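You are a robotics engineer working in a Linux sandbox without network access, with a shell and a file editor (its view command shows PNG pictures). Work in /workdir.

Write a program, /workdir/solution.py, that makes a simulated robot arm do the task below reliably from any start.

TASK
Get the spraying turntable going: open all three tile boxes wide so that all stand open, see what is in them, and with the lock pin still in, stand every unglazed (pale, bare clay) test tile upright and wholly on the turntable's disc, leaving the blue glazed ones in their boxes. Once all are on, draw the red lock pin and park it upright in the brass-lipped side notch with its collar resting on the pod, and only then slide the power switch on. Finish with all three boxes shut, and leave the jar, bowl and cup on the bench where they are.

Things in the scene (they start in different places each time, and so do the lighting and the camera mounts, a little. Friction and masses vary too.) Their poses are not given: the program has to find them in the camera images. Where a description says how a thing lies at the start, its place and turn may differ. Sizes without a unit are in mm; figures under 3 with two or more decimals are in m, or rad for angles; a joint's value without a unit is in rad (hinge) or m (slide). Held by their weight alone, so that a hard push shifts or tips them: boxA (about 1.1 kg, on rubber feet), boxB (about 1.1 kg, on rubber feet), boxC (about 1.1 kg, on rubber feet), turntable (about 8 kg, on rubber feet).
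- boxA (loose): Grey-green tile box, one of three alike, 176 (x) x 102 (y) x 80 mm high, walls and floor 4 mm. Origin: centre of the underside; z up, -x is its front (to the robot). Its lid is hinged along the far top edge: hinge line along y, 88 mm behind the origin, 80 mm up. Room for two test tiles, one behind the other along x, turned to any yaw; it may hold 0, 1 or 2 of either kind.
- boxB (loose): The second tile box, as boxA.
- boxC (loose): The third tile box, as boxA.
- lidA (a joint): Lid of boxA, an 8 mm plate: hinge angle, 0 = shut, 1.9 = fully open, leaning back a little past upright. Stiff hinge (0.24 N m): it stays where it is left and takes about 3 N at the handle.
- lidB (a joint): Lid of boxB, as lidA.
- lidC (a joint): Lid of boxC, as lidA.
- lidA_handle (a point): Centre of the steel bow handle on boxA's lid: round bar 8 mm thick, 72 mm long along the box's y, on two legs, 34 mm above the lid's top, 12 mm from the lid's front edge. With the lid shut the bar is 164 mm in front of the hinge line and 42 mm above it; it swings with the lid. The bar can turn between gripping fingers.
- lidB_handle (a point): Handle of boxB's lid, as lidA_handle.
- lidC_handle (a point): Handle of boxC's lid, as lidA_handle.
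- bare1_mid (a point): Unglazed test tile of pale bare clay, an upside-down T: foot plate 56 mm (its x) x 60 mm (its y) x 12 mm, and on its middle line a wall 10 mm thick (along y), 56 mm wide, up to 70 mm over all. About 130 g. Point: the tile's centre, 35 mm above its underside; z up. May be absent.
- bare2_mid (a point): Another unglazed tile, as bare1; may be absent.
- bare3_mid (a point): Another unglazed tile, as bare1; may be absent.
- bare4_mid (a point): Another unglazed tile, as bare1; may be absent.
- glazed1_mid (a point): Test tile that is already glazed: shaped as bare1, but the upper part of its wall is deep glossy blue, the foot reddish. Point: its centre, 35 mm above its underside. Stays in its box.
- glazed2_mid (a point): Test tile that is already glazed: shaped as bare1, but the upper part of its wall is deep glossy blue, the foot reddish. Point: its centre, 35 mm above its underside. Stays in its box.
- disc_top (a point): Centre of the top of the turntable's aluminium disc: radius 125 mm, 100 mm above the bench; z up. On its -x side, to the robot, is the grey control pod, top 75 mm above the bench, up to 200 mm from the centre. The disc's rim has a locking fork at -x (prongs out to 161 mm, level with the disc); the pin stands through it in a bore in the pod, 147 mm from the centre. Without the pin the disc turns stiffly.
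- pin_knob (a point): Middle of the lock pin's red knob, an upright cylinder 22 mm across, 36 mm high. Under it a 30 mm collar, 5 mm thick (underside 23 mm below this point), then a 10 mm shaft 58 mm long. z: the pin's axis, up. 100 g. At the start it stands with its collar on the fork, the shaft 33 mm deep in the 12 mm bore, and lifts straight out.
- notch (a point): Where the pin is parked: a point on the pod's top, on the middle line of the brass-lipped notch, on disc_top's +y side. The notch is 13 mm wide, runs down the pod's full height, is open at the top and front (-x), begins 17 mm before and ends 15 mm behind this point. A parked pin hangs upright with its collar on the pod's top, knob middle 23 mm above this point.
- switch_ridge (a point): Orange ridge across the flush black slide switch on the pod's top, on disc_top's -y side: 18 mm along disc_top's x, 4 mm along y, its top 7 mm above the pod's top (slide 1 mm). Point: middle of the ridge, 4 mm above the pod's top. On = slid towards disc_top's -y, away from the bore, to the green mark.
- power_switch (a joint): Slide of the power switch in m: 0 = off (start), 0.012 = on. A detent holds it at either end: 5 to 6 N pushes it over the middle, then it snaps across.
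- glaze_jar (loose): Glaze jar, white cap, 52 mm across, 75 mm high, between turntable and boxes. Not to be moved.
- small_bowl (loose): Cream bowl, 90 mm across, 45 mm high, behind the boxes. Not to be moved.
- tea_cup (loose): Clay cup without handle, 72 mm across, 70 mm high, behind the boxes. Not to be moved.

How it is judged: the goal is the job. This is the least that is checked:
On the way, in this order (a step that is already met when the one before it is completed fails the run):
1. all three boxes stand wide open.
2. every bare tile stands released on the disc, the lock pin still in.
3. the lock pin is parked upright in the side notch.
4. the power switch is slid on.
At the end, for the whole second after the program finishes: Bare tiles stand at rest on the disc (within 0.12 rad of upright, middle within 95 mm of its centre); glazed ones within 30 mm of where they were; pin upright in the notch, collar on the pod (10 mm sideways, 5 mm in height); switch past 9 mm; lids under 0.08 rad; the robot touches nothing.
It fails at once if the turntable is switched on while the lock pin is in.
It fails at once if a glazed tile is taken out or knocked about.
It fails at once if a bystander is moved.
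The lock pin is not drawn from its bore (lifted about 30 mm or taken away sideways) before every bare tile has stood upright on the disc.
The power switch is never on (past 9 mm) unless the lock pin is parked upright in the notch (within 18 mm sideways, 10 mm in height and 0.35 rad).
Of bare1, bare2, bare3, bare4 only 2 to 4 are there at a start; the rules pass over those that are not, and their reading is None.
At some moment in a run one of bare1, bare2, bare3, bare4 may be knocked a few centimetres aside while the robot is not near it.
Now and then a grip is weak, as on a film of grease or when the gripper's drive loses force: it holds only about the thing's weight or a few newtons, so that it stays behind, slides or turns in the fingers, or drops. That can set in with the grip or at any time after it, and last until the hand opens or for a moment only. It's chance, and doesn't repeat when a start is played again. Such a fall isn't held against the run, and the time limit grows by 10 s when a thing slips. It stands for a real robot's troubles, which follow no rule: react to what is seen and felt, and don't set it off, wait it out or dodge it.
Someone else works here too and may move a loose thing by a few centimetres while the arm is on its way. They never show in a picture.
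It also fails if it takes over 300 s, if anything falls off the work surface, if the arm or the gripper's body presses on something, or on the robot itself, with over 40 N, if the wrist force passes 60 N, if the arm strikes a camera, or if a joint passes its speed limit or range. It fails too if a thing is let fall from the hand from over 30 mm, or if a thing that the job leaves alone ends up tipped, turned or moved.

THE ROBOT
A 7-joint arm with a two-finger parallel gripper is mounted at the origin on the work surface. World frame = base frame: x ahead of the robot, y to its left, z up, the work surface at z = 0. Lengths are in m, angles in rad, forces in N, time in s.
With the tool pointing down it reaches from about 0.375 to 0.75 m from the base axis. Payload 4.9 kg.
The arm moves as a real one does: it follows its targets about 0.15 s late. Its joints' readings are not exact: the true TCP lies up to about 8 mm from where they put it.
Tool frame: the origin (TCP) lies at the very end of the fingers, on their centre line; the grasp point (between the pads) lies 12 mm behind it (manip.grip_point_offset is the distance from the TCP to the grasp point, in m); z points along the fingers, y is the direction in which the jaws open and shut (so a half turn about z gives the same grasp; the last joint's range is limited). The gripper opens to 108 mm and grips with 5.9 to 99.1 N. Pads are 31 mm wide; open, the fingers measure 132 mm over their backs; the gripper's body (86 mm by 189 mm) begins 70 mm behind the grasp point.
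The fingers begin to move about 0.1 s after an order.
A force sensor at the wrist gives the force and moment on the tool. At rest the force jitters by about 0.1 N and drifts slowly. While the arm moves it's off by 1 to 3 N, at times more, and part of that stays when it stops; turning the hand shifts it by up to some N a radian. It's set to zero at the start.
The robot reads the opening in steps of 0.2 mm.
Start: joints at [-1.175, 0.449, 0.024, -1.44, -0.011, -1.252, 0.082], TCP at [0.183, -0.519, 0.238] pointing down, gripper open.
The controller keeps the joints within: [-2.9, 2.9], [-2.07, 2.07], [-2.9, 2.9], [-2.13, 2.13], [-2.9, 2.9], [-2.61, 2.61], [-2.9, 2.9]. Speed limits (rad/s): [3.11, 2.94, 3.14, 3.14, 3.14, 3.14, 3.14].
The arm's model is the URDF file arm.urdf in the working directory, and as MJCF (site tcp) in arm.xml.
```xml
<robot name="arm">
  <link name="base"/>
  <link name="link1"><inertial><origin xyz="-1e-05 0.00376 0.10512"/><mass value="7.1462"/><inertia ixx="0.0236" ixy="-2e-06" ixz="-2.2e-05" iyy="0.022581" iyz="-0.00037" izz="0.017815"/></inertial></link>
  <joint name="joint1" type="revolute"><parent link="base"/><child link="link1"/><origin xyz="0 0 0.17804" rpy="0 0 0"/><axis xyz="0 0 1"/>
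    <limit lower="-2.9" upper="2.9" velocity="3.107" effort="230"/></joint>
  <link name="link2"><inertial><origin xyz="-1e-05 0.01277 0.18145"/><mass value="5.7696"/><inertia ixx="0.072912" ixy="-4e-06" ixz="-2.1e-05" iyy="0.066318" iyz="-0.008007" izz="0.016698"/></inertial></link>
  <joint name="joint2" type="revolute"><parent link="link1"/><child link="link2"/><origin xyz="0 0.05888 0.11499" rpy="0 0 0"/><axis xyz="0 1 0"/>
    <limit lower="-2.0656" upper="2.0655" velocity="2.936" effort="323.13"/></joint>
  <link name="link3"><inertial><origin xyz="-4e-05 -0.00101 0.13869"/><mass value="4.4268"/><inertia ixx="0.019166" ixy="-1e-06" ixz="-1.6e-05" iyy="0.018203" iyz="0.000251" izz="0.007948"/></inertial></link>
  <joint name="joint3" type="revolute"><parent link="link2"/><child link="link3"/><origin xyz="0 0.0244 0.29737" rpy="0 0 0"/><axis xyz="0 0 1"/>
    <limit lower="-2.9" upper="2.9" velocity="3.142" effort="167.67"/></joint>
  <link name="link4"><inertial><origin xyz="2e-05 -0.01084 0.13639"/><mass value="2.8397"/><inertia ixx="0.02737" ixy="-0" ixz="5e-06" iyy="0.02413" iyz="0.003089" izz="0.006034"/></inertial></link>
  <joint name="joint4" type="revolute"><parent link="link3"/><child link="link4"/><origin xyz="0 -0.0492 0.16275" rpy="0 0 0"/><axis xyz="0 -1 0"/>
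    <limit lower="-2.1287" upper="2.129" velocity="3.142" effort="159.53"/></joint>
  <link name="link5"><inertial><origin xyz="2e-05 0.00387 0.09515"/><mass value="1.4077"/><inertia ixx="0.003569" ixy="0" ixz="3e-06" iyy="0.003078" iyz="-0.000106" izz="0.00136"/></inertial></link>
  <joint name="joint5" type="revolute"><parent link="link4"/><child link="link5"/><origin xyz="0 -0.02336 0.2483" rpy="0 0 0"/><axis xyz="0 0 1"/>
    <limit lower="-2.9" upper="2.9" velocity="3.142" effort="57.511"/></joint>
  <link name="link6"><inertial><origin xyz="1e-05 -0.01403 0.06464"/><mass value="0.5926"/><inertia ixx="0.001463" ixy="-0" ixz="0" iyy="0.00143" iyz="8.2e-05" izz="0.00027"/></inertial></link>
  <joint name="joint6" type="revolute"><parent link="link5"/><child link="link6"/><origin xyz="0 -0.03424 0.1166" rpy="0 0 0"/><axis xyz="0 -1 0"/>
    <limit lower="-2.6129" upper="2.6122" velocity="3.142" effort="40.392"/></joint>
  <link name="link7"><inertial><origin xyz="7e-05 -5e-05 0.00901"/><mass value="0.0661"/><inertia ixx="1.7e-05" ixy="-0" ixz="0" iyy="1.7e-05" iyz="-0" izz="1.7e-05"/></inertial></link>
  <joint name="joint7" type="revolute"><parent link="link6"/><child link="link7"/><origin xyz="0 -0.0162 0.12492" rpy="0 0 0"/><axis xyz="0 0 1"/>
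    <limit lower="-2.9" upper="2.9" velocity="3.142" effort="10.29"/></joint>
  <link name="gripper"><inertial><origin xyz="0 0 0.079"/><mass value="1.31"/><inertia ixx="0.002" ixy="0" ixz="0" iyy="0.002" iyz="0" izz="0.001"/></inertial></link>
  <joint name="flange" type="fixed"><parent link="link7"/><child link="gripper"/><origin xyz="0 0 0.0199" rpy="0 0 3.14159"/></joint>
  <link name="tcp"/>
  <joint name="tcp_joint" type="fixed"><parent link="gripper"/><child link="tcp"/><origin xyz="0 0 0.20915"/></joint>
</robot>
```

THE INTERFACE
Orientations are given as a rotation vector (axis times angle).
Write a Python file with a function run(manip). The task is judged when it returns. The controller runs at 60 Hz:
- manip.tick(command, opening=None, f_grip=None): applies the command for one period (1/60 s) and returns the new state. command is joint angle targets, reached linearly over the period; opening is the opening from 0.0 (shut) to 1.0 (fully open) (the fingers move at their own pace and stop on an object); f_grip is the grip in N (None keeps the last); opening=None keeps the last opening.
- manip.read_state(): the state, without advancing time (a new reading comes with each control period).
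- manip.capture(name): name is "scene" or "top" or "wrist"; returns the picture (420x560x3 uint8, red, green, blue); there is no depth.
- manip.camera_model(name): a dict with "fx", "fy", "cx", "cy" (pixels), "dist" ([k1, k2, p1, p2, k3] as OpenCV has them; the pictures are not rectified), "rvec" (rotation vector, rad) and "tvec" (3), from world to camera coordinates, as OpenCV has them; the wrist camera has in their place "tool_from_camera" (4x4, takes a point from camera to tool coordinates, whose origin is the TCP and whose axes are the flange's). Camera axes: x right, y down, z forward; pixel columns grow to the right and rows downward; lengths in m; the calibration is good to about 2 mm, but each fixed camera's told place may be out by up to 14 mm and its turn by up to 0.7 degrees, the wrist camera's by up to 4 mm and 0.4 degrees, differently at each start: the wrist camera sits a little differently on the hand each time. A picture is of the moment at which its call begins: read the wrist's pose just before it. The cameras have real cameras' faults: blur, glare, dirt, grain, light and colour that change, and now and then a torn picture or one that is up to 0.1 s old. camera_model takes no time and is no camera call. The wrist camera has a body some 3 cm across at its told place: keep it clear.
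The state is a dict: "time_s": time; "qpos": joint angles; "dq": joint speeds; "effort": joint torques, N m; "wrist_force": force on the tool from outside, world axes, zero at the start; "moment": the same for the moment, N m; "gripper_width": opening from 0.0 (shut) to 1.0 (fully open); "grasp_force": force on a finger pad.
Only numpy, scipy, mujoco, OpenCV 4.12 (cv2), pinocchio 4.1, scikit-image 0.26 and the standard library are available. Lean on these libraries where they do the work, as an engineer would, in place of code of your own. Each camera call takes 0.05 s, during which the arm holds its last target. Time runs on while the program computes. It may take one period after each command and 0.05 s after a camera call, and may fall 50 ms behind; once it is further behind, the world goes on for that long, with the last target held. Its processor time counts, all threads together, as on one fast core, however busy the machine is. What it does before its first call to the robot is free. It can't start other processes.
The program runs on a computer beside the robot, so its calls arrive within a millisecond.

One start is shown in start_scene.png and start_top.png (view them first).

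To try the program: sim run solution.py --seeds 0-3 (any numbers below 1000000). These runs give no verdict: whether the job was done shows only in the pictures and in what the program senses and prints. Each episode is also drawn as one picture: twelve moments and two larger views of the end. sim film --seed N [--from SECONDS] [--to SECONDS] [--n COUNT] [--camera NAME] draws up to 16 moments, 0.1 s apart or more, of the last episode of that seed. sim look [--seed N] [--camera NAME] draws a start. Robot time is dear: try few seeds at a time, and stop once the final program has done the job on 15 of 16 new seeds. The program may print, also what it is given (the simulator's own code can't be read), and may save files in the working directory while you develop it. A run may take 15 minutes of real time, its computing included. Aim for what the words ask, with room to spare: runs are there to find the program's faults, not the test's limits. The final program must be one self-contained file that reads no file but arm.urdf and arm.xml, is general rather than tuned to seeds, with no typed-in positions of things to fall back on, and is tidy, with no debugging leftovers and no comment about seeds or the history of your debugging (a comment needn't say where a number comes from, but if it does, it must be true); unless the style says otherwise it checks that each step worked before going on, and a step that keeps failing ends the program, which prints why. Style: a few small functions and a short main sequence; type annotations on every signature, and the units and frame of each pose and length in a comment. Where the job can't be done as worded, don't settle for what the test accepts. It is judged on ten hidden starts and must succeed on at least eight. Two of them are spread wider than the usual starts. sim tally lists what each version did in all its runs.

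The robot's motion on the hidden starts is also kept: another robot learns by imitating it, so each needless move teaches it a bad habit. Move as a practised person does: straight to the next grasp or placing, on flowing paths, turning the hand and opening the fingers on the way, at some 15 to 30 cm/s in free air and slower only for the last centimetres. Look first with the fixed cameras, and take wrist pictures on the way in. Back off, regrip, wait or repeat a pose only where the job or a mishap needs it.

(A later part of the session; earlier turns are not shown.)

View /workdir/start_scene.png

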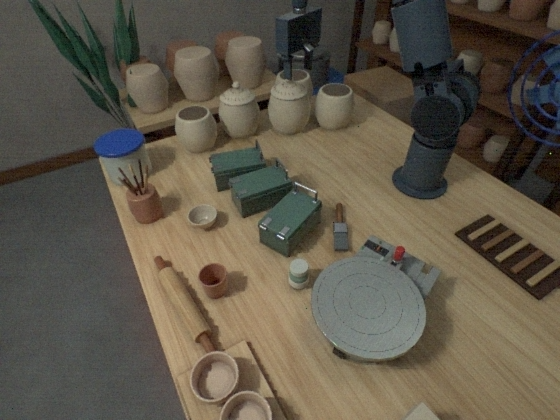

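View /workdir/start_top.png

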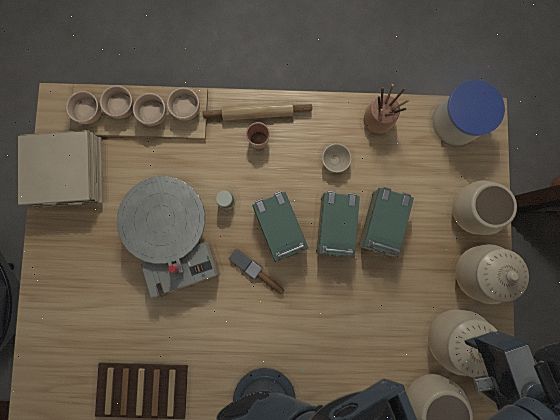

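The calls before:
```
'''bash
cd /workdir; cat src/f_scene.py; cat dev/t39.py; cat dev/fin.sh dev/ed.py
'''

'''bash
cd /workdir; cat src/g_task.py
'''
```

```text
# ---------------------------------------------------------------- what is where

def track(view: View, model_at: Callable[[Array], Array], last: Array, turn: float, cell: float,
          height_known: bool) -> Array | None:
    """The pose of a thing last seen at the pose `last`, or None. Unless it clearly fits better up to 6 cm away
    and turned by up to `turn`, searched in steps of `cell` m, it is taken to be still there."""
    close = view.eye[2] < 1
    height_known = height_known or not close
    turns = np.linspace(-turn, turn, 1 + 2 * round(turn / 0.05))
    moved, _ = search(view, model_at(last)[::2], last, (0.06, 0.06), turns, cell)[0]
    found, agree = refine(view, model_at(moved), moved, height_known)
    if close and apart(found, last) > 0.003:
        still, agree_still = refine(view, model_at(last), last, height_known)
        if agree_still > agree - 0.08:
            found, agree = still, agree_still
    return found if agree > 0.35 and abs(found[2, 3]) < 0.02 else None


def find_tiles(view: View, ground: Array, span: Vector, count: int, least: float,
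               contrast: Array = WARM) -> list[tuple[Array, bool]]:
    """Up to `count` upright tiles within +-`span` (m) of the pose `ground` that fit better than `least` (0 to 1):
    their poses, and whether they are glazed."""
    found, turns = [], np.arange(15) * np.pi / 15
    for tile, score in search(view, tile_model(contrast), ground, span, turns, 0.0025, count, 0.055):
        if score > 0.3:
            tile, agree = refine(view, tile_model(contrast, view.eye_in(tile)), tile, True, (4, 3, 2))
            crest = view.colours_at(place(tile, np.linspace((-0.024, 0, 0.07), (0.024, 0, 0.07), 17)))
            if (score + agree) / 2 > least:
                found.append((tile, bool(np.ma.median(np.ma.masked_invalid(crest @ GLAZE)) > -0.07)))
    return found


def offset_seen(view: View, model: Array, expected: Array) -> Array:
    """How far (m, along its x and y) from the pose `expected` a view shows a small thing; infinite if it is
    nowhere near."""
    found, score = search(view, model, expected, (0.016, 0.016), [0], 0.001)[0]
    return np.abs(inverse(expected) @ found)[:2, 3] if score > 0.3 else np.full(2, np.inf)


def lid_angle(view: View, box: Array, low: float, high: float) -> float:
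    """The angle between `low` and `high` at which the lid of the box with the pose `box` best fits the view."""
    eye, low, high = view.eye_in(box), max(low, 0.0), min(high, 1.91)
    while high - low > 0.02:
        angles = np.linspace(low, high, 9)
        reach = int(np.clip((high - low) * 20, 1, 12))
        steps = (edge_profiles(view, lid_model(angle, eye), box, reach)[2] for angle in angles)
        taper = np.hanning(4 * reach + 3)[1:-1]
        best = np.argmax([np.fmin(np.nan_to_num(step) * taper, 1.5 * taper).max(axis=1).mean() for step in steps])
        low, high = angles[max(best - 1, 0)], angles[min(best + 1, 8)]
    return (low + high) / 2


@dataclass(eq=False)
class Box:
    """A tile box and what is known to be in it."""
    pose: Array  # world
    lid: float = 0.0  # rad
    tiles: list[Array] = field(default_factory=list)  # poses of the bare tiles, box frame
    glazed: list[Array] = field(default_factory=list)  # poses of the glazed ones, box frame
    seen_close: bool = False  # by the wrist camera
    seen_inside: bool = False
    lid_unsure: bool = False  # its angle is only a guess

    def blocks(self) -> list[Block]:
        """The room (world) that the box and its tiles take up."""
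        inside = [block for tile in self.tiles + self.glazed for block in tile_blocks(self.pose @ tile)]
        return box_blocks(self.pose, self.lid) + inside

    def fit(self, view: View, cell: float) -> Array | None:
        """The box's pose as the view has it, searched in steps of `cell` m; None if it is not seen."""
        return track(view, lambda frame: box_model(self.lid, view.eye_in(frame)), self.pose, 0.24, cell, self.lid > 1.3)

    def opening(self, view: View, frame: Array) -> View:
        """What a view shows of the inside of the box, whose pose in that view is `frame`."""
        return view.through(place(frame, corners((-0.085, -0.048, 0.08), (0.085, 0.048, 0.08))))

    def take_stock(self, view: View, frame: Array, trust: bool) -> None:
        """Note the tiles in the box, whose pose in the view is `frame`. Unless the view has our `trust`, it cannot
        take a bare tile off the list. Glazed ones stay on theirs, as a shadow may rob them of their colour."""
        middle = place(frame, patch((-0.06, -0.02), (0.06, 0.02), 0.074, LIGHT, 0.01)[:, :3])
        if view.share_seen(middle) < 0.85:
            return
        bare = []
        for tile, glazed in find_tiles(self.opening(view, frame), frame @ pose(FLOOR * UP), (0.06, 0.02), 2, 0.5):
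            if all(apart(tile, frame @ known) > 0.03 for known in self.glazed):
                (self.glazed if glazed else bare).append(inverse(frame) @ tile)
        if trust or len(bare) >= len(self.tiles):
            self.tiles, self.seen_inside = bare, True


def rim_clearance(tile: Array) -> float:
    """How far (m) the foot of a tile (pose in the turntable frame) keeps inside the disc's rim."""
    return 0.125 - float(np.hypot(*place(tile, corners(*FOOT)).T[:2]).max())


def astray(tile: Array) -> bool:
    """Whether a tile (pose in the turntable frame) is too far out to be wholly on the disc for certain."""
    return rim_clearance(tile) < 0.007


@dataclass(eq=False)
class Turntable:
    """The turntable with its tiles and its pin."""
    pose: Array  # world
    tiles: list[Array] = field(default_factory=list)  # poses, turntable frame, of those on the disc or the bench
    pin: Array = field(default_factory=BORE.copy)  # m, turntable frame: underside of the collar
    seen_close: bool = False  # by the wrist camera

    def blocks(self) -> list[Block]:
        """The room (world) that disc, pod, pin and tiles take up."""
        parts = [((-0.125, -0.125, 0), (0.125, 0.125, DISC_TOP - 0.002)), ((-0.2, -0.096, 0), (-0.1, 0.096, POD_TOP)),
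                 (self.pin - (0.015, 0.015, 0), self.pin + (0.015, 0.015, KNOB_TOP))]
        tiles = [block for tile in self.tiles for block in tile_blocks(self.pose @ tile)]
        return [(self.pose, *part) for part in parts] + tiles

    def fit(self, view: View, cell: float) -> Array | None:
        """The turntable's pose as the view has it, searched in steps of `cell` m; None if it is not seen."""
        model = turntable_model()
        if view.share_seen(place(self.pose, model[model[:, 2] < DISC_TOP, :3])) > 0.4:
            return track(view, lambda _: model, self.pose, 0.09, cell, False)
        return track(view, lambda _: model[model[:, 2] >= DISC_TOP], self.pose, 0.0, cell, True)

    def tiles_seen(self, view: View, frame: Array, count: int) -> list[Array]:
        """Poses (turntable frame) of up to `count` tiles on the disc, whose pose in the view is `frame`. A tile
        that has not clearly moved keeps the pose it has on the list."""
        disc = place(frame, np.vstack([circle((0, 0, DISC_TOP + z), 0.124, 24) for z in (0, 0.07)]))
        found = find_tiles(view.through(disc), frame @ pose(DISC_TOP * UP), (0.115, 0.115), count, 0.42)
        found = [inverse(frame) @ tile for tile, _ in found]
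        return [next((old for old in self.tiles if apart(old, new) < 0.012), new) for new in found]

    def shows_pin(self, view: View, collar: Array) -> bool:
        """Whether the view has the pin upright with its collar's underside at `collar` (m, turntable frame)."""
        pin = self.pose @ pose(collar)
        return bool(np.hypot(*offset_seen(view, knob_model(view.eye_in(pin)), pin)) < 0.01)


Holder = Box | Turntable


class Scene:
    """The boxes, from the robot's right to its left, and the turntable."""

    def __init__(self, view: View) -> None:
        """Find them anywhere within the arm's reach in the top camera's view."""
        reach = pose((0.5, 0, 0)), (0.3, 0.64), np.arange(-1.6, 1.6, 0.12)  # middle, +-span (m, world), turns
        lids = search(view, patch((-0.088, -0.051), (0.088, 0.051), 0.088, GREEN, 0.02), *reach, 0.006, 3, 0.09)
        table = search(view, turntable_model(0.03), *reach, 0.006)
        self.boxes = [Box(lid if lid[:2, 0] @ lid[:2, 3] > 0 else nudged(lid, (0, 0, 0), np.pi)) for lid, _ in lids]
        self.boxes.sort(key=lambda box: bearing_of(box.pose))
        self.table = Turntable(table[0][0])
        for thing in self.things():
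            thing.pose = thing.fit(view, 0.003)
        if min(score for _, score in lids + table) < 0.5 or any(thing.pose is None for thing in self.things()):
            raise Mishap("the top camera does not show three boxes and the turntable")
        self.least = 2  # bare tiles that are known to exist
        self.dropped: Array | None = None  # m, world: the point on the bench over which a tile was lost
        self.in_doubt = False  # whether the tiles have to be found anew

    def things(self) -> list[Holder]:
        return [*self.boxes, self.table]

    def count(self) -> int:
        """The number of bare tiles whose place is known."""
        return sum(len(thing.tiles) for thing in self.things())

    def blocks(self) -> list[Block]:
        """The room (world) that all the things take up."""
        return [block for thing in self.things() for block in thing.blocks()]

    def obstacles(self) -> list[Block]:
        """What to keep clear of on the way: the things, and whatever low clutter stands on the bench."""
        return self.blocks() + [(np.eye(4), (-1, -1, -0.1), (1, 1, 0.08))]

    def sight(self, view: View, thing: Holder) -> bool:
        """Update a thing's pose from a wrist view. The first such fix also shows how far off the top camera
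        is, which is passed on to the things that only the top camera has seen."""
        found = thing.fit(view, 0.0025)
        if found is None:
            return False
        if not thing.seen_close:
            for other in self.things():
                if other is not thing and not other.seen_close:
                    other.pose = nudged(other.pose, found[:3, 3] - thing.pose[:3, 3])
        thing.pose, thing.seen_close = found, True
        if not self.table.seen_close:  # it stands on the same bench as the boxes
            self.table.pose[2, 3] = np.median([box.pose[2, 3] for box in self.boxes])
        return True

    def survey_boxes(self, view: View, trust: bool = False) -> None:
        """Take stock of the open boxes that the top camera's view shows."""
        for box in self.boxes:
            if box.lid > 1.3 and view.share_seen(place(box.pose, circle(0.08 * UP, 0.04, 8))) > 0.5:
                frame = box.fit(view, 0.004)
                if frame is not None:
                    box.take_stock(view, frame, trust)

    def survey_disc(self, view: View, trust: bool = False, extra: int = 0) -> None:
        """Find the disc's tiles, and up to `extra` more, in the top camera's view. Unless the view has our
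        `trust` or shows a tile astray, it counts only if it shows them all."""
        count = len(self.table.tiles) + extra
        frame = self.table.fit(view, 0.004) if count else None
        found = [] if frame is None else self.table.tiles_seen(view, frame, count)
        if trust or len(found) == count or any(map(astray, found)):
            self.table.tiles = found

    def search_bench(self, view: View) -> None:
        """Look in the top camera's view for a tile that stands on the bench near where one was lost."""
        frame = self.table.fit(view, 0.004)
        if frame is not None:
            view.hide(place(frame, circle(DISC_TOP * UP, 0.12, 16)))
            for box in self.boxes:
                view.hide(place(box.pose, corners((-0.08, -0.045, 0), (0.08, 0.045, 0.08))))
            found = find_tiles(view, pose(self.dropped + frame[2, 3] * UP), (0.12, 0.12), 1, 0.62, PINK)
            self.table.tiles += [inverse(frame) @ tile for tile, _ in found]


from t23 import *
cases=pickle.load(open('/workdir/data/rim.pk','rb'))
truth={503:(476.8,434,41.5,103.9),1:(492.5,456.7,28.7,103.3),9:(450.1,362.9,35.8,103.8),101:(486.5,275.5,32.4,103),207:(503.1,214.8,26.8,98.5)}
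def model(cf,cc,eye=None):
    crest=S.patch(S.WALL[0][:2],S.WALL[1][:2],.07,cc,.005)
    return np.vstack([crest,S.patch(S.FOOT[0][:2],S.FOOT[1][:2],.007,cf,.007) if eye is None else S.outline(S.corners(*S.FOOT),eye,cf,.005)])
for s,i,p in cases:
    v=wview(p);x,y,a,z=truth[s];T=S.pose((x/1e3,y/1e3,z/1e3),(0,0,np.radians(a)));g=T@S.pose((.004,-.004,0),(0,0,.04));out=[]
    for cf,cc,span,turns in (S.WARM,S.CREST,.04,np.arange(15)*np.pi/15),(S.WARM,S.WARM,.04,np.arange(15)*np.pi/15),(S.WARM,S.WARM,.015,(-.1,0,.1)):
        t,sc=S.search(v,model(cf,cc),g,(span,span),turns,.0025,1,.055)[0];t,ag=S.refine(v,model(cf,cc,v.eye_in(t)),t,True,(4,3,2));d=xyzy(S.inverse(T)@t)
        out.append('%5.1f %5.1f %5.1f  %.2f %.2f'%(d[0],d[1],S.wrap(d[3],180),sc,ag))
    print(s,i,*out,sep=' | ')
#!/bin/bash
cd /workdir; sim run solution.py --seeds $1 > dev/fin_$1.log 2>&1
sed 's/(forces smoothed[^)]*)//' dev/fin_$1.log | grep -v 'drawn, picture\|printed:' | cut -c1-220
python3 - <<P
import re,cv2,numpy as np,subprocess
ims=[];log=open('/workdir/dev/fin_$1.log').read()
for s,f in re.findall(r'seed (\d+) drawn, picture: (\S+)',log):
    blk=re.search(r'seed %s: ran.*?(Done: (\d)|Stopped)'%s,log,re.S);T=22.5+8*int(blk[2] or 2)
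    o=subprocess.run(f'sim film --seed {s} --from {T} --to {T+.1} --n 1 --camera top',shell=True,capture_output=True,text=True).stdout.split()[-1]
    m=cv2.imread(o);k=m.shape[1]/600 if m.shape[1]/m.shape[0]<1.5 else m.shape[0]/450
    m=cv2.resize(m[int(80*k):int(380*k),int(50*k):int(530*k)],(864,540),interpolation=cv2.INTER_CUBIC)
    t=cv2.resize(cv2.imread(f)[675+80:675+380,650:1130],(864,540),interpolation=cv2.INTER_CUBIC);cv2.putText(m,s,(5,30),0,1,(0,0,255),2);ims.append(np.hstack([m,t]))
cv2.imwrite('/workdir/pics/a.png',np.vstack(ims))
P
import glob
def sub(a,b,n=1):
    hits=[f for f in glob.glob('/workdir/src/*.py') if a in open(f).read()]
    assert len(hits)==1,(hits,a)
    s=open(hits[0]).read();assert n==0 or s.count(a)==n,(s.count(a),a);open(hits[0],'w').write(s.replace(a,b))
def between(a,b,new):
    hits=[f for f in glob.glob('/workdir/src/*.py') if a in open(f).read()];assert len(hits)==1,(hits,a)
    s=open(hits[0]).read();i=s.index(a);j=s.index(b,i) if b else len(s);open(hits[0],'w').write(s[:i]+new+s[j:])
```

```text
# ---------------------------------------------------------------- reaching

def approach(robot: Robot, scene: Scene, name: str, goal: Callable[[], Array], sight: Callable[[View], bool],
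             standoff: float, rough: bool = False, tolerance: float = 0.005, load: Sequence[Block] = ()) -> None:
    """Bring the tool to `standoff` m short of the pose `goal()`, or above it with a `load` (tool frame). `sight`
    updates the goal from wrist views taken on the way in, until one moves it by less than `tolerance` m.
    A `rough` goal gets an early view as well."""
    def short(distance: float) -> Array:
        return nudged(goal(), distance * UP) if load else backed(goal(), distance)

    robot.travel(short(standoff + 0.025), scene.obstacles(), load)
    if rough:
        sight(robot.look())
    for _ in range(6):
        expected = goal()
        robot.move(short(standoff), NEAR)
        if sight(robot.look()) and apart(goal(), expected) < tolerance:
            return
        robot.wait(0.1)
    raise Mishap(f"the wrist camera gives no steady fix on {name}")


def descend(robot: Robot, goal: Array) -> None:
    """Line the open fingers up with the tool pose `goal` and slide them in along their own axis."""
    distance = (goal[:3, 3] - robot.aim[:3]) @ goal[:3, 2]
    robot.follow(np.array([robot.aim, to_aim(backed(goal, 0.8 * distance)), to_aim(goal)]), NEAR)


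# ---------------------------------------------------------------- lids

WIDE = 1.875  # rad, just short of the lid's stop
BAR_DEPTH = 0.016  # m from the fingertips up to the gripped bar


def handle_grasp(box: Array, angle: float) -> Array:
    """Tool pose on the handle of the box with the pose `box`, its lid at `angle`. The tool leans about the bar
    where an end of the swing is too near or too far for the upright tool."""
    bar, shut, wide = (place(box @ lid_frame(a), BAR) for a in (angle, 0, WIDE))
    beyond = min(np.hypot(*shut[:2]) - 0.405, 0), max(np.hypot(*wide[:2]) - 0.74, 0)  # m outside the reach
    lean = np.interp(angle, (0, WIDE), np.arcsin(np.clip(np.divide(beyond, 0.32), -0.3, 0.5)))
    tool = box @ pose(spin=(0, -lean, 0)) @ pointing_down((0, 0, 0), np.pi / 2)
    return backed(nudged(tool, bar - tool[:3, 3]), -BAR_DEPTH)


def angle_at_hand(robot: Robot, box: Box) -> float:
    """The lid angle that goes with where the tool is."""
    x, _, z = place(inverse(box.pose) @ robot.tool(), (0, 0, -BAR_DEPTH)) - HINGE
    return float(np.clip(np.arctan2(z, -x) - np.arctan2(BAR[2], -BAR[0]), 0, 1.9))


def take_handle(robot: Robot, scene: Scene, box: Box) -> None:
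    """Grip the bar of a lid, wherever in its swing that stands."""
    def sight(view: View) -> bool:
        if box.lid_unsure:
            box.lid = lid_angle(view, box.pose, box.lid - 0.35, box.lid + 0.35)
            return scene.sight(view, box)
        seen = scene.sight(view, box)
        if seen and box.lid > 1.3:
            box.lid = lid_angle(view, box.pose, box.lid - 0.1, box.lid + 0.1)
        return seen

    raised = box.lid > 0.5 or box.lid_unsure  # then one finger may have to pass between the bar and the lid
    robot.gap = 0.021 if raised else 0.032
    approach(robot, scene, "the handle", lambda: handle_grasp(box.pose, box.lid), sight, 0.055 if raised else 0.04,
             rough=box.lid_unsure or not box.seen_close)
    descend(robot, handle_grasp(box.pose, box.lid))
    box.lid_unsure = True  # until it has been led to an end
    robot.grip(0.008, 12)


def swing_lid(robot: Robot, box: Box, end: float) -> None:
    """Lead the gripped handle to the lid angle `end`, yielding along the lid and slowing down under load."""
    angle, rate = box.lid, 0.3
    while angle != end:
        lid = box.pose @ lid_frame(box.lid)
        outward = lid[:3, :3] @ BAR / np.linalg.norm(BAR)
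        robot.soft = np.outer(outward, outward) + np.outer(lid[:3, 1], lid[:3, 1])
        rate = min(rate + 1.8 * PERIOD, np.interp(abs(robot.force() @ outward), (10, 16), (1.25, 0.25)))  # rad/s
        angle = end if abs(end - angle) < rate * PERIOD else angle + np.sign(end - angle) * rate * PERIOD
        robot.aim = to_aim(handle_grasp(box.pose, angle))
        robot.tick()
        box.lid = angle_at_hand(robot, box)


def open_box(robot: Robot, scene: Scene, box: Box) -> None:
    """Open a box wide. While letting go of the last lid, look into the other boxes from the top."""
    take_handle(robot, scene, box)
    swing_lid(robot, box, WIDE)
    robot.wait(0.4)
    box.lid = angle_at_hand(robot, box)
    if box.lid < WIDE - 0.1:
        raise Mishap("the lid is not wide open")
    box.lid_unsure = False
    last = box is scene.boxes[-1]
    robot.release(0.02, (lambda: scene.survey_boxes(robot.look_from_top())) if last else None)
    robot.move(backed(from_aim(robot.aim), 0.06), 0.2)


def shut_box(robot: Robot, scene: Scene, box: Box) -> None:
    """Shut a box, feeling for the stop with a grip so light that the bar slides before the force grows large."""
    take_handle(robot, scene, box)
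    swing_lid(robot, box, 0.07)
    robot.squeeze = 8
    robot.move(handle_grasp(box.pose, 0.03), 1.5 * CREEP)
    felt = robot.move(handle_grasp(box.pose, -0.08), CREEP, until=lambda: robot.touching(UP, 4))
    box.lid = angle_at_hand(robot, box)
    if not felt or box.lid > 0.05:
        raise Mishap("the lid did not come to its stop")
    box.lid, box.lid_unsure = 0.0, False
    robot.release(0.022)
    robot.rise(0.05)


# ---------------------------------------------------------------- tiles

@dataclass
class Grasp:
    """A way to take a tile."""
    tool: Array  # tool pose in the tile's frame before the fingers close
    hold: Array  # the same once the pads have turned the tile square to them
    gap: float  # m between the open pads
    thickness: float  # m between the closed pads
    tip: float  # rad by which closing tips the tile about its x


@dataclass
class Errand:
    """What the tries at moving one tile have to remember."""
    grasp: Grasp | None = None
    source: tuple[Holder, Array] | None = None  # of the tile in the hand: its holder, and its pose in that frame
    failed: list[Array] = field(default_factory=list)  # tool poses (world) of grasps that did not work
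    blocked: bool = False  # the tile has met something on its way down


def grasp_table() -> tuple[Array, Array, Array]:
    """Ways to take a tile by its wall, as rows of (twist, tip, tilt, depth, side, gap, cost) in rad and m, with
    the tool poses (tile frame) before and after closing. Tilt is about the line of the jaws and leaves the tile
    as it is; twist and tip, which keep the hand clear of an open lid, are taken up by the tile as the pads close."""
    degrees = np.radians
    faces = itertools.product(degrees(range(-30, 31, 10)), degrees([0, -8, 8, -16, 16, -20, 20, -24, 24]),
                              degrees(range(-36, 37, 6)), (0.032, 0.019), (0, np.pi))
    ends = itertools.product([0], [0], degrees(range(-18, 19, 6)), [0.019], (-np.pi / 2, np.pi / 2))
    rows = np.array([*faces, *ends])
    twist, tip, tilt, depth, side = rows.T
    endwise = np.abs(side) == np.pi / 2
    gap = np.where(endwise, 0.062, np.where(np.abs(twist) + np.abs(tip) > 0.3, 0.040, 0.032))
    cost = (twist / 0.4) ** 2 + (tip / 0.2) ** 2 + (tilt / 0.55) ** 2 + 40 * (0.032 - depth) + 6 * endwise
    square = Rotation.from_euler("ZY", np.c_[side, tilt]) * Rotation.from_euler("x", np.pi)
    poses = np.tile(np.eye(4), (2, len(rows), 1, 1))
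    for tools, turn in zip(poses, (Rotation.from_euler("ZX", np.c_[twist, tip]) * square, square)):
        tools[:, :3, :3] = turn.as_matrix()
        tools[:, :3, 3] = np.outer(WALL[1][2] - depth + 0.0115, UP) + 0.0115 * tools[:, :3, 2]
    poses[0, :, 1, 3] -= 0.015 * tip  # the wall's top gives way towards the side to which it is tipped
    return np.c_[rows, gap, cost], *poses


GRASPS, BEFORE, AFTER = grasp_table()
# Where to stand tiles (m, turntable frame): one to each quarter, or else wherever knocked ones leave room.
QUARTERS = [(0.035, 0.035), (-0.035, 0.035), (0.035, -0.035), (-0.035, -0.035)]
LATTICE = sorted((xy for xy in itertools.product(np.linspace(-0.08, 0.08, 33), repeat=2) if np.hypot(*xy) < 0.081),
                 key=lambda xy: np.hypot(*xy))


def plan_grasp(robot: Robot, scene: Scene, tile: Array, failed: list[Array]) -> Grasp:
    """The plainest grasp on the tile with the pose `tile` that is clear and within reach, and unlike the tool
    poses that have `failed`."""
    tools, fixed = tile @ BEFORE, [block for block in scene.blocks() if apart(block[0], tile) < 0.3]
    turn = wrap(np.arctan2(tools[:, 1, 0], tools[:, 0, 0]) - bearing_of(tile))
    now = robot.aim[3] - bearing_of(from_aim(robot.aim))
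    cost = GRASPS[:, 6] + 0.1 * np.abs(turn - now) + 0.15 * turn ** 2 + 6 * np.maximum(-tools[:, 2, 0], 0)
    for tool in failed:
        cost += 5 * (np.einsum("nij,ij->n", tools[:, :3, :3], tool[:3, :3]) > 2.9)
    order = np.argsort(cost)
    order = order[reachable(tools[order])]
    lids = [(box.pose @ lid_frame(box.lid), *LID) for box in scene.boxes if apart(box.pose, tile) < 0.1]
    for margin in 0.005, 0.002, 0.0:
        left = order[clear(tools[order], hand_blocks(0, margin)[:1], lids)] if lids else order
        for batch in np.split(left, range(40, min(len(left), 600), 40)):
            fits = np.zeros(len(batch), bool)
            for gap in set(GRASPS[batch, 5]):
                same = GRASPS[batch, 5] == gap
                fits[same] = clear(tools[batch[same]], hand_blocks(gap, margin), fixed)
            for i in batch[fits]:
                if robot.arm.can_follow([backed(tools[i], 0.07), tools[i]], robot.joints):
                    gap = GRASPS[i, 5]
                    return Grasp(BEFORE[i], AFTER[i], gap, 0.056 if gap > 0.056 else 0.010, GRASPS[i, 1])
    raise Mishap("there is no room to grasp the tile")


def plan_spot(robot: Robot, table: Turntable, grasp: Grasp) -> Array:
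    """A free place on the disc for the tile in the hand: its pose in the turntable's frame."""
    hand = from_aim(robot.aim)
    easy = yaw_of(hand @ inverse(grasp.hold)) + bearing_of(table.pose) - bearing_of(hand) - yaw_of(table.pose)
    carried = hand_blocks(grasp.thickness + 0.016, 0.004) + tile_blocks(inverse(grasp.hold) @ pose(0.004 * UP), 0.004)
    for places in QUARTERS, LATTICE:
        for yaw in sorted(np.arange(4) * np.pi / 2, key=lambda yaw: abs(wrap(yaw - easy))):
            spots = np.tile(pose(DISC_TOP * UP, yaw * UP), (len(places), 1, 1))
            spots[:, :2, 3] = places
            tools = table.pose @ spots @ grasp.hold
            for i in np.flatnonzero(reachable(tools) & clear(tools, carried, table.blocks())):
                if rim_clearance(spots[i]) > 0.009 and robot.arm.can_follow(
                        [nudged(tools[i], 0.1 * UP), tools[i]], robot.joints):
                    return spots[i]
    raise Mishap("there is no free place on the disc")


def look_inside(robot: Robot, scene: Scene, box: Box) -> None:
    """Take stock of an open box with the wrist camera."""
    robot.travel(box.pose @ pointing_down((-0.06, 0, 0.235), 0), scene.obstacles())
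    for _ in range(3):
        view = robot.look()
        if scene.sight(view, box):
            box.take_stock(view, box.pose, trust=True)
        if box.seen_inside:
            return
        robot.wait(0.2)
    raise Mishap("the wrist camera does not show the inside of the box")


def recount(robot: Robot, scene: Scene) -> None:
    """Draw back out of the top camera's way and find all the tiles anew."""
    aside = pose(spin=(0, 0, bearing_of(scene.table.pose) - 0.15)) @ pointing_down((0.39, 0, 0.22), 0)
    load = [(np.eye(4), (-0.04, -0.04, 0), (0.04, 0.04, 0.06))] if robot.held else []  # m, tool frame
    robot.travel(aside, scene.obstacles(), load)
    robot.wait(0.3)
    view = robot.look_from_top()
    scene.survey_boxes(view, trust=True)
    known = scene.least - bool(robot.held)
    scene.survey_disc(view, trust=True, extra=max(known - scene.count(), 0))
    if scene.dropped is not None and scene.count() < known:
        scene.search_bench(view)
    scene.in_doubt = False


def next_tile(robot: Robot, scene: Scene) -> tuple[Holder, int] | None:
    """The holder and index of the tile to move next; None if all stand well within the disc."""
    for index, tile in enumerate(scene.table.tiles):
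        if astray(tile):
            return scene.table, index
    for box in reversed(scene.boxes):
        if not box.seen_inside:
            look_inside(robot, scene, box)
        if box.tiles:
            return box, int(np.argmin([tile[0, 3] for tile in box.tiles]))
    if scene.count() < scene.least:
        raise Mishap("a tile is missing; it may have fallen over")
    return None


def reach_tile(robot: Robot, scene: Scene, holder: Holder, index: int, failed: list[Array]) -> Grasp:
    """Bring the open fingers in front of a tile, planning anew if the wrist camera finds it turned or moved."""
    grasp = plan_grasp(robot, scene, holder.pose @ holder.tiles[index], failed)
    on_bench = holder.tiles[index][2, 3] < FLOOR / 2

    def sight(view: View) -> bool:
        nonlocal grasp
        if not on_bench:
            scene.sight(view, holder)
        expected = holder.pose @ holder.tiles[index]
        inside = holder.opening(view, holder.pose) if isinstance(holder, Box) else view
        ground = nudged(holder.pose, expected[:3, 3] - holder.pose[:3, 3])
        found = find_tiles(inside, ground, (0.04, 0.04), 1, *((0.47, PINK) if on_bench else (0.4, WARM)))
        seen = next((tile for tile, glazed in found if not glazed), None)
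        if seen is None:
            return False
        turn = wrap(yaw_of(seen) - yaw_of(expected), np.pi)
        tile = nudged(expected, seen[:3, 3] - expected[:3, 3], turn)
        holder.tiles[index] = inverse(holder.pose) @ tile
        if abs(turn) > 0.15 or not clear(tile @ grasp.tool[None], hand_blocks(grasp.gap, 0), scene.blocks())[0]:
            grasp, before = plan_grasp(robot, scene, tile, failed), grasp
            robot.gap = grasp.gap
            return abs(turn) < 0.15 and np.allclose(grasp.tool, before.tool, atol=0.15)
        return True

    robot.gap = grasp.gap
    approach(robot, scene, "the tile", lambda: holder.pose @ holder.tiles[index] @ grasp.tool, sight, 0.055)
    return grasp


def pick_tile(robot: Robot, scene: Scene, holder: Holder, index: int, errand: Errand) -> None:
    """Lift a tile. While the fingers close in a box, the top camera checks the disc."""
    grasp = errand.grasp = reach_tile(robot, scene, holder, index, errand.failed)
    tile = holder.pose @ holder.tiles[index]
    errand.failed.append(tile @ grasp.tool)
    descend(robot, tile @ grasp.tool)
    in_box = isinstance(holder, Box)
    robot.grip(grasp.thickness, 9, (lambda: scene.survey_disc(robot.look_from_top())) if in_box else None)
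    errand.failed.pop()
    errand.source = holder, holder.tiles.pop(index)
    robot.squeeze = 22
    foot_swing = -0.05 * np.sin(grasp.tip) * tile[:3, 1]  # m, world: makes room for a tipped tile's foot
    robot.move(nudged(tile @ grasp.tool, foot_swing + 0.012 * UP), NEAR)
    robot.rise(max(0.089 - tile[2, 3], 0.02))


def set_down(robot: Robot, scene: Scene, errand: Errand) -> None:
    """Stand the tile in the hand on the disc. While the fingers open, the top camera checks the boxes."""
    table, grasp = scene.table, errand.grasp
    spot = plan_spot(robot, table, grasp)

    def goal(height: float = 0.0) -> Array:
        """Tool pose with the tile `height` m above its spot."""
        return nudged(table.pose @ spot @ grasp.hold, height * UP)

    def sight(view: View) -> bool:
        view.hide(place(robot.tool() @ inverse(grasp.hold), corners(FOOT[0], (0.028, 0.03, 0.04))))
        before = table.pose
        if scene.sight(view, table) and table.tiles and apart(table.pose, before) < 0.009:
            table.pose = before  # the tiles are spaced most evenly if all go by the same fix
        return True  # the top camera's fix will do if there is no other

    hover = 0.07 if table.tiles else 0.035  # m above the disc
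    approach(robot, scene, "the disc", goal, sight, hover, tolerance=0.015,
             load=tile_blocks(inverse(grasp.hold), 0.008))
    robot.squeeze = 10
    path = np.array([robot.aim] + [to_aim(goal(height)) for height in (0.75 * hover, 0.010, -0.016)])
    felt = robot.follow(path, np.array([NEAR, 1.3 * NEAR, CREEP]), until=lambda: robot.touching(UP, 5))
    early = robot.tool()[2, 3] - goal()[2, 3] > 0.009
    if early and table.tiles and not errand.blocked:
        errand.blocked = True
        raise Mishap("the tile met something on its way down")
    table.tiles.append(spot)
    errand.source, scene.least, scene.in_doubt = None, max(scene.least, len(table.tiles)), early or not felt
    robot.release(grasp.thickness + 0.016, lambda: scene.survey_boxes(robot.look_from_top()))
    robot.rise(0.05)


def note_loss(robot: Robot, scene: Scene, holder: Holder, tile: Array) -> None:
    """A tile taken from the pose `tile` in its holder's frame has got away: it has stayed there, or fallen."""
    hand = robot.tool()[:3, 3]  # m, world
    if np.hypot(*(hand - (holder.pose @ tile)[:3, 3])[:2]) < 0.03:
        holder.tiles.append(tile)
        scene.in_doubt = False
    else:
        scene.least, scene.dropped = max(scene.least, scene.count() + 1), hand * (1, 1, 0)


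def move_tile(robot: Robot, scene: Scene, errand: Errand) -> bool:
    """Stand one more tile near the middle of the disc; False if none is left to move."""
    if errand.source and not robot.held:
        note_loss(robot, scene, *errand.source)
        errand.source = None
    try:
        if scene.in_doubt:
            recount(robot, scene)
        if not robot.held:
            tile = next_tile(robot, scene)
            if tile is None:
                return False
            pick_tile(robot, scene, *tile, errand)
        set_down(robot, scene, errand)
    except Mishap:
        scene.in_doubt = True
        raise
    return True


def load_tiles(robot: Robot, scene: Scene) -> None:
    """Move tiles until every bare one stands well within the disc."""
    for _ in range(10):
        if not attempt(robot, "loading a tile", partial(move_tile, robot, scene, Errand()), keep_load=True):
            return
    raise StepFailed("loading the tiles: they do not stay on the disc")


# ---------------------------------------------------------------- pin and switch

def pin_grasp(table: Turntable, collar: Array) -> Array:
    """Tool pose on the knob of the pin whose collar's underside is at `collar` (m, turntable frame)."""
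    return table.pose @ pointing_down(collar + 0.014 * UP, 0)


def draw_pin(robot: Robot, scene: Scene) -> None:
    """Lift the pin out of its bore, if the top camera still shows no tile astray as the fingers close."""
    table = scene.table
    descend(robot, pin_grasp(table, BORE))
    robot.grip(0.022, 20, lambda: scene.survey_disc(robot.look_from_top()))
    if any(map(astray, table.tiles)):
        robot.release(0.034)
        scene.in_doubt = True
        raise Mishap("a tile has been knocked towards the rim")
    robot.soft = np.diag([1.0, 1.0, 0.0])
    robot.rise(0.035, NEAR)
    robot.stiffen()
    robot.rise(0.04)


def seat_pin(robot: Robot, table: Turntable) -> None:
    """Lower the pin in the hand into the notch until its collar rests, feeling to either side if it is stopped."""
    robot.travel(pin_grasp(table, NOTCH + 0.09 * UP), [(table.pose, (-0.2, -0.1, 0), (0, 0.1, 0.1))])
    robot.squeeze = 9
    heights = 0.066, 0.055, 0.008, -0.008  # m of the collar above the pod; the shaft enters at 0.058
    stopped = partial(robot.touching, UP, 5)
    for aside in 0, 0.0015, -0.0015, 0.003, -0.003:  # m, along the turntable's y
        path = [robot.aim] + [to_aim(pin_grasp(table, NOTCH + (0, aside, height))) for height in heights]
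        robot.follow(np.array(path), np.array([NEAR, 1.2 * CREEP, NEAR, CREEP]), stopped)
        height = robot.tool()[2, 3] - pin_grasp(table, NOTCH)[2, 3]
        if height < 0.04:
            if height > 0.005:  # it rubs, or has slid in the fingers
                robot.move(pin_grasp(table, NOTCH + (0, aside, 0)), CREEP, stopped)
            table.pin = NOTCH
            robot.release(0.034)
            robot.rise(0.045)
            return
        robot.rise(0.01, NEAR)
        robot.wait(0.3)
    raise Mishap("the pin does not enter the notch")


def park_pin(robot: Robot, scene: Scene) -> None:
    """Take the pin from its bore to the notch. A try after a mishap may find it in the hand, or already there."""
    table = scene.table

    def sight(view: View) -> bool:
        if scene.sight(view, table):
            for collar in BORE, NOTCH:
                if table.shows_pin(view, collar):
                    table.pin = collar
                    return True
        return False

    if not robot.held:
        load_tiles(robot, scene)
        robot.gap = 0.034
        approach(robot, scene, "the upright pin", lambda: pin_grasp(table, BORE), sight, 0.05, rough=True)
        if table.pin is NOTCH:
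            return
        draw_pin(robot, scene)
    seat_pin(robot, table)


def switch_on(robot: Robot, scene: Scene) -> None:
    """Having seen the pin in the notch, push the switch's ridge across with the back of a shut finger."""
    table = scene.table

    def beside_ridge(travel: float, height: float) -> Array:
        """Tool pose that has moved the switch by `travel` m, the fingertips `height` m above the pod."""
        return table.pose @ pointing_down((RIDGE[0], RIDGE[1] + 0.013 - travel, POD_TOP + height), 0)

    robot.gap = 0.0
    height = 0.0035  # m above the pod
    approach(robot, scene, "the parked pin", lambda: beside_ridge(-0.004, 0.0),
             lambda view: scene.sight(view, table) and table.shows_pin(view, NOTCH), 0.055, tolerance=0.0025)
    robot.move(beside_ridge(-0.004, 0.012), NEAR)
    if robot.move(beside_ridge(-0.004, height), CREEP, until=lambda: robot.touching(UP, 4), linger=0.2):
        height = (inverse(table.pose) @ robot.tool())[2, 3] - POD_TOP + 0.002
        robot.move(beside_ridge(-0.004, height), CREEP)
    robot.rest_force = robot.recent_force
    robot.move(beside_ridge(THROW - 0.001, height), CREEP, lambda: robot.force() @ table.pose[:3, 1] > 12, 0.25)
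    robot.move(beside_ridge(THROW - 0.008, 0.15), 0.2)
    ridge = patch((-0.009, -0.002), (0.009, 0.002), 0, WARM / 2, 0.003)
    for _ in range(3):
        view = robot.look()
        if scene.sight(view, table) and offset_seen(view, ridge, table.pose @ pose(RIDGE - (0, THROW, 0)))[1] < 0.0028:
            return
        robot.wait(0.15)
    raise Mishap("the switch is not on")


# ---------------------------------------------------------------- the job

def attempt(robot: Robot, name: str, step: Callable[[], Any], keep_load: bool = False) -> Any:
    """Do a step and return its result. After a mishap, back out and try it again, but not for ever."""
    mishap = None
    for _ in range(TRIES):
        try:
            if mishap and not isinstance(mishap, Slip):
                robot.withdraw(keep_load)
            robot.stiffen()
            return step()
        except Mishap as error:
            mishap = error
            print(f"{robot.state['time_s']:.1f} s, {name}: {mishap}")
    raise StepFailed(f"{name}: {mishap}")


def run(manip: Any) -> None:
    """Do the whole job, or stop and say why."""
    cv2.setNumThreads(1)
    robot = Robot(manip)
    try:
        attempt(robot, "calibrating", robot.find_own_fingers)
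        scene = attempt(robot, "finding the things", lambda: Scene(robot.look_from_top()))
        for box in scene.boxes:
            attempt(robot, "opening a box", partial(open_box, robot, scene, box))
        load_tiles(robot, scene)
        attempt(robot, "parking the pin", partial(park_pin, robot, scene), keep_load=True)
        attempt(robot, "switching on", partial(switch_on, robot, scene))
        for box in reversed(scene.boxes):
            attempt(robot, "shutting a box", partial(shut_box, robot, scene, box))
        robot.wait(0.4)
        scene.survey_disc(robot.look_from_top(), trust=True)
        load_tiles(robot, scene)  # puts back a tile that has been knocked since
        robot.wait(0.4)
        print(f"Done: {len(scene.table.tiles)} tiles stand on the disc.")
    except StepFailed as failure:
        print(f"Stopped, because a step keeps failing, {failure}.")
```

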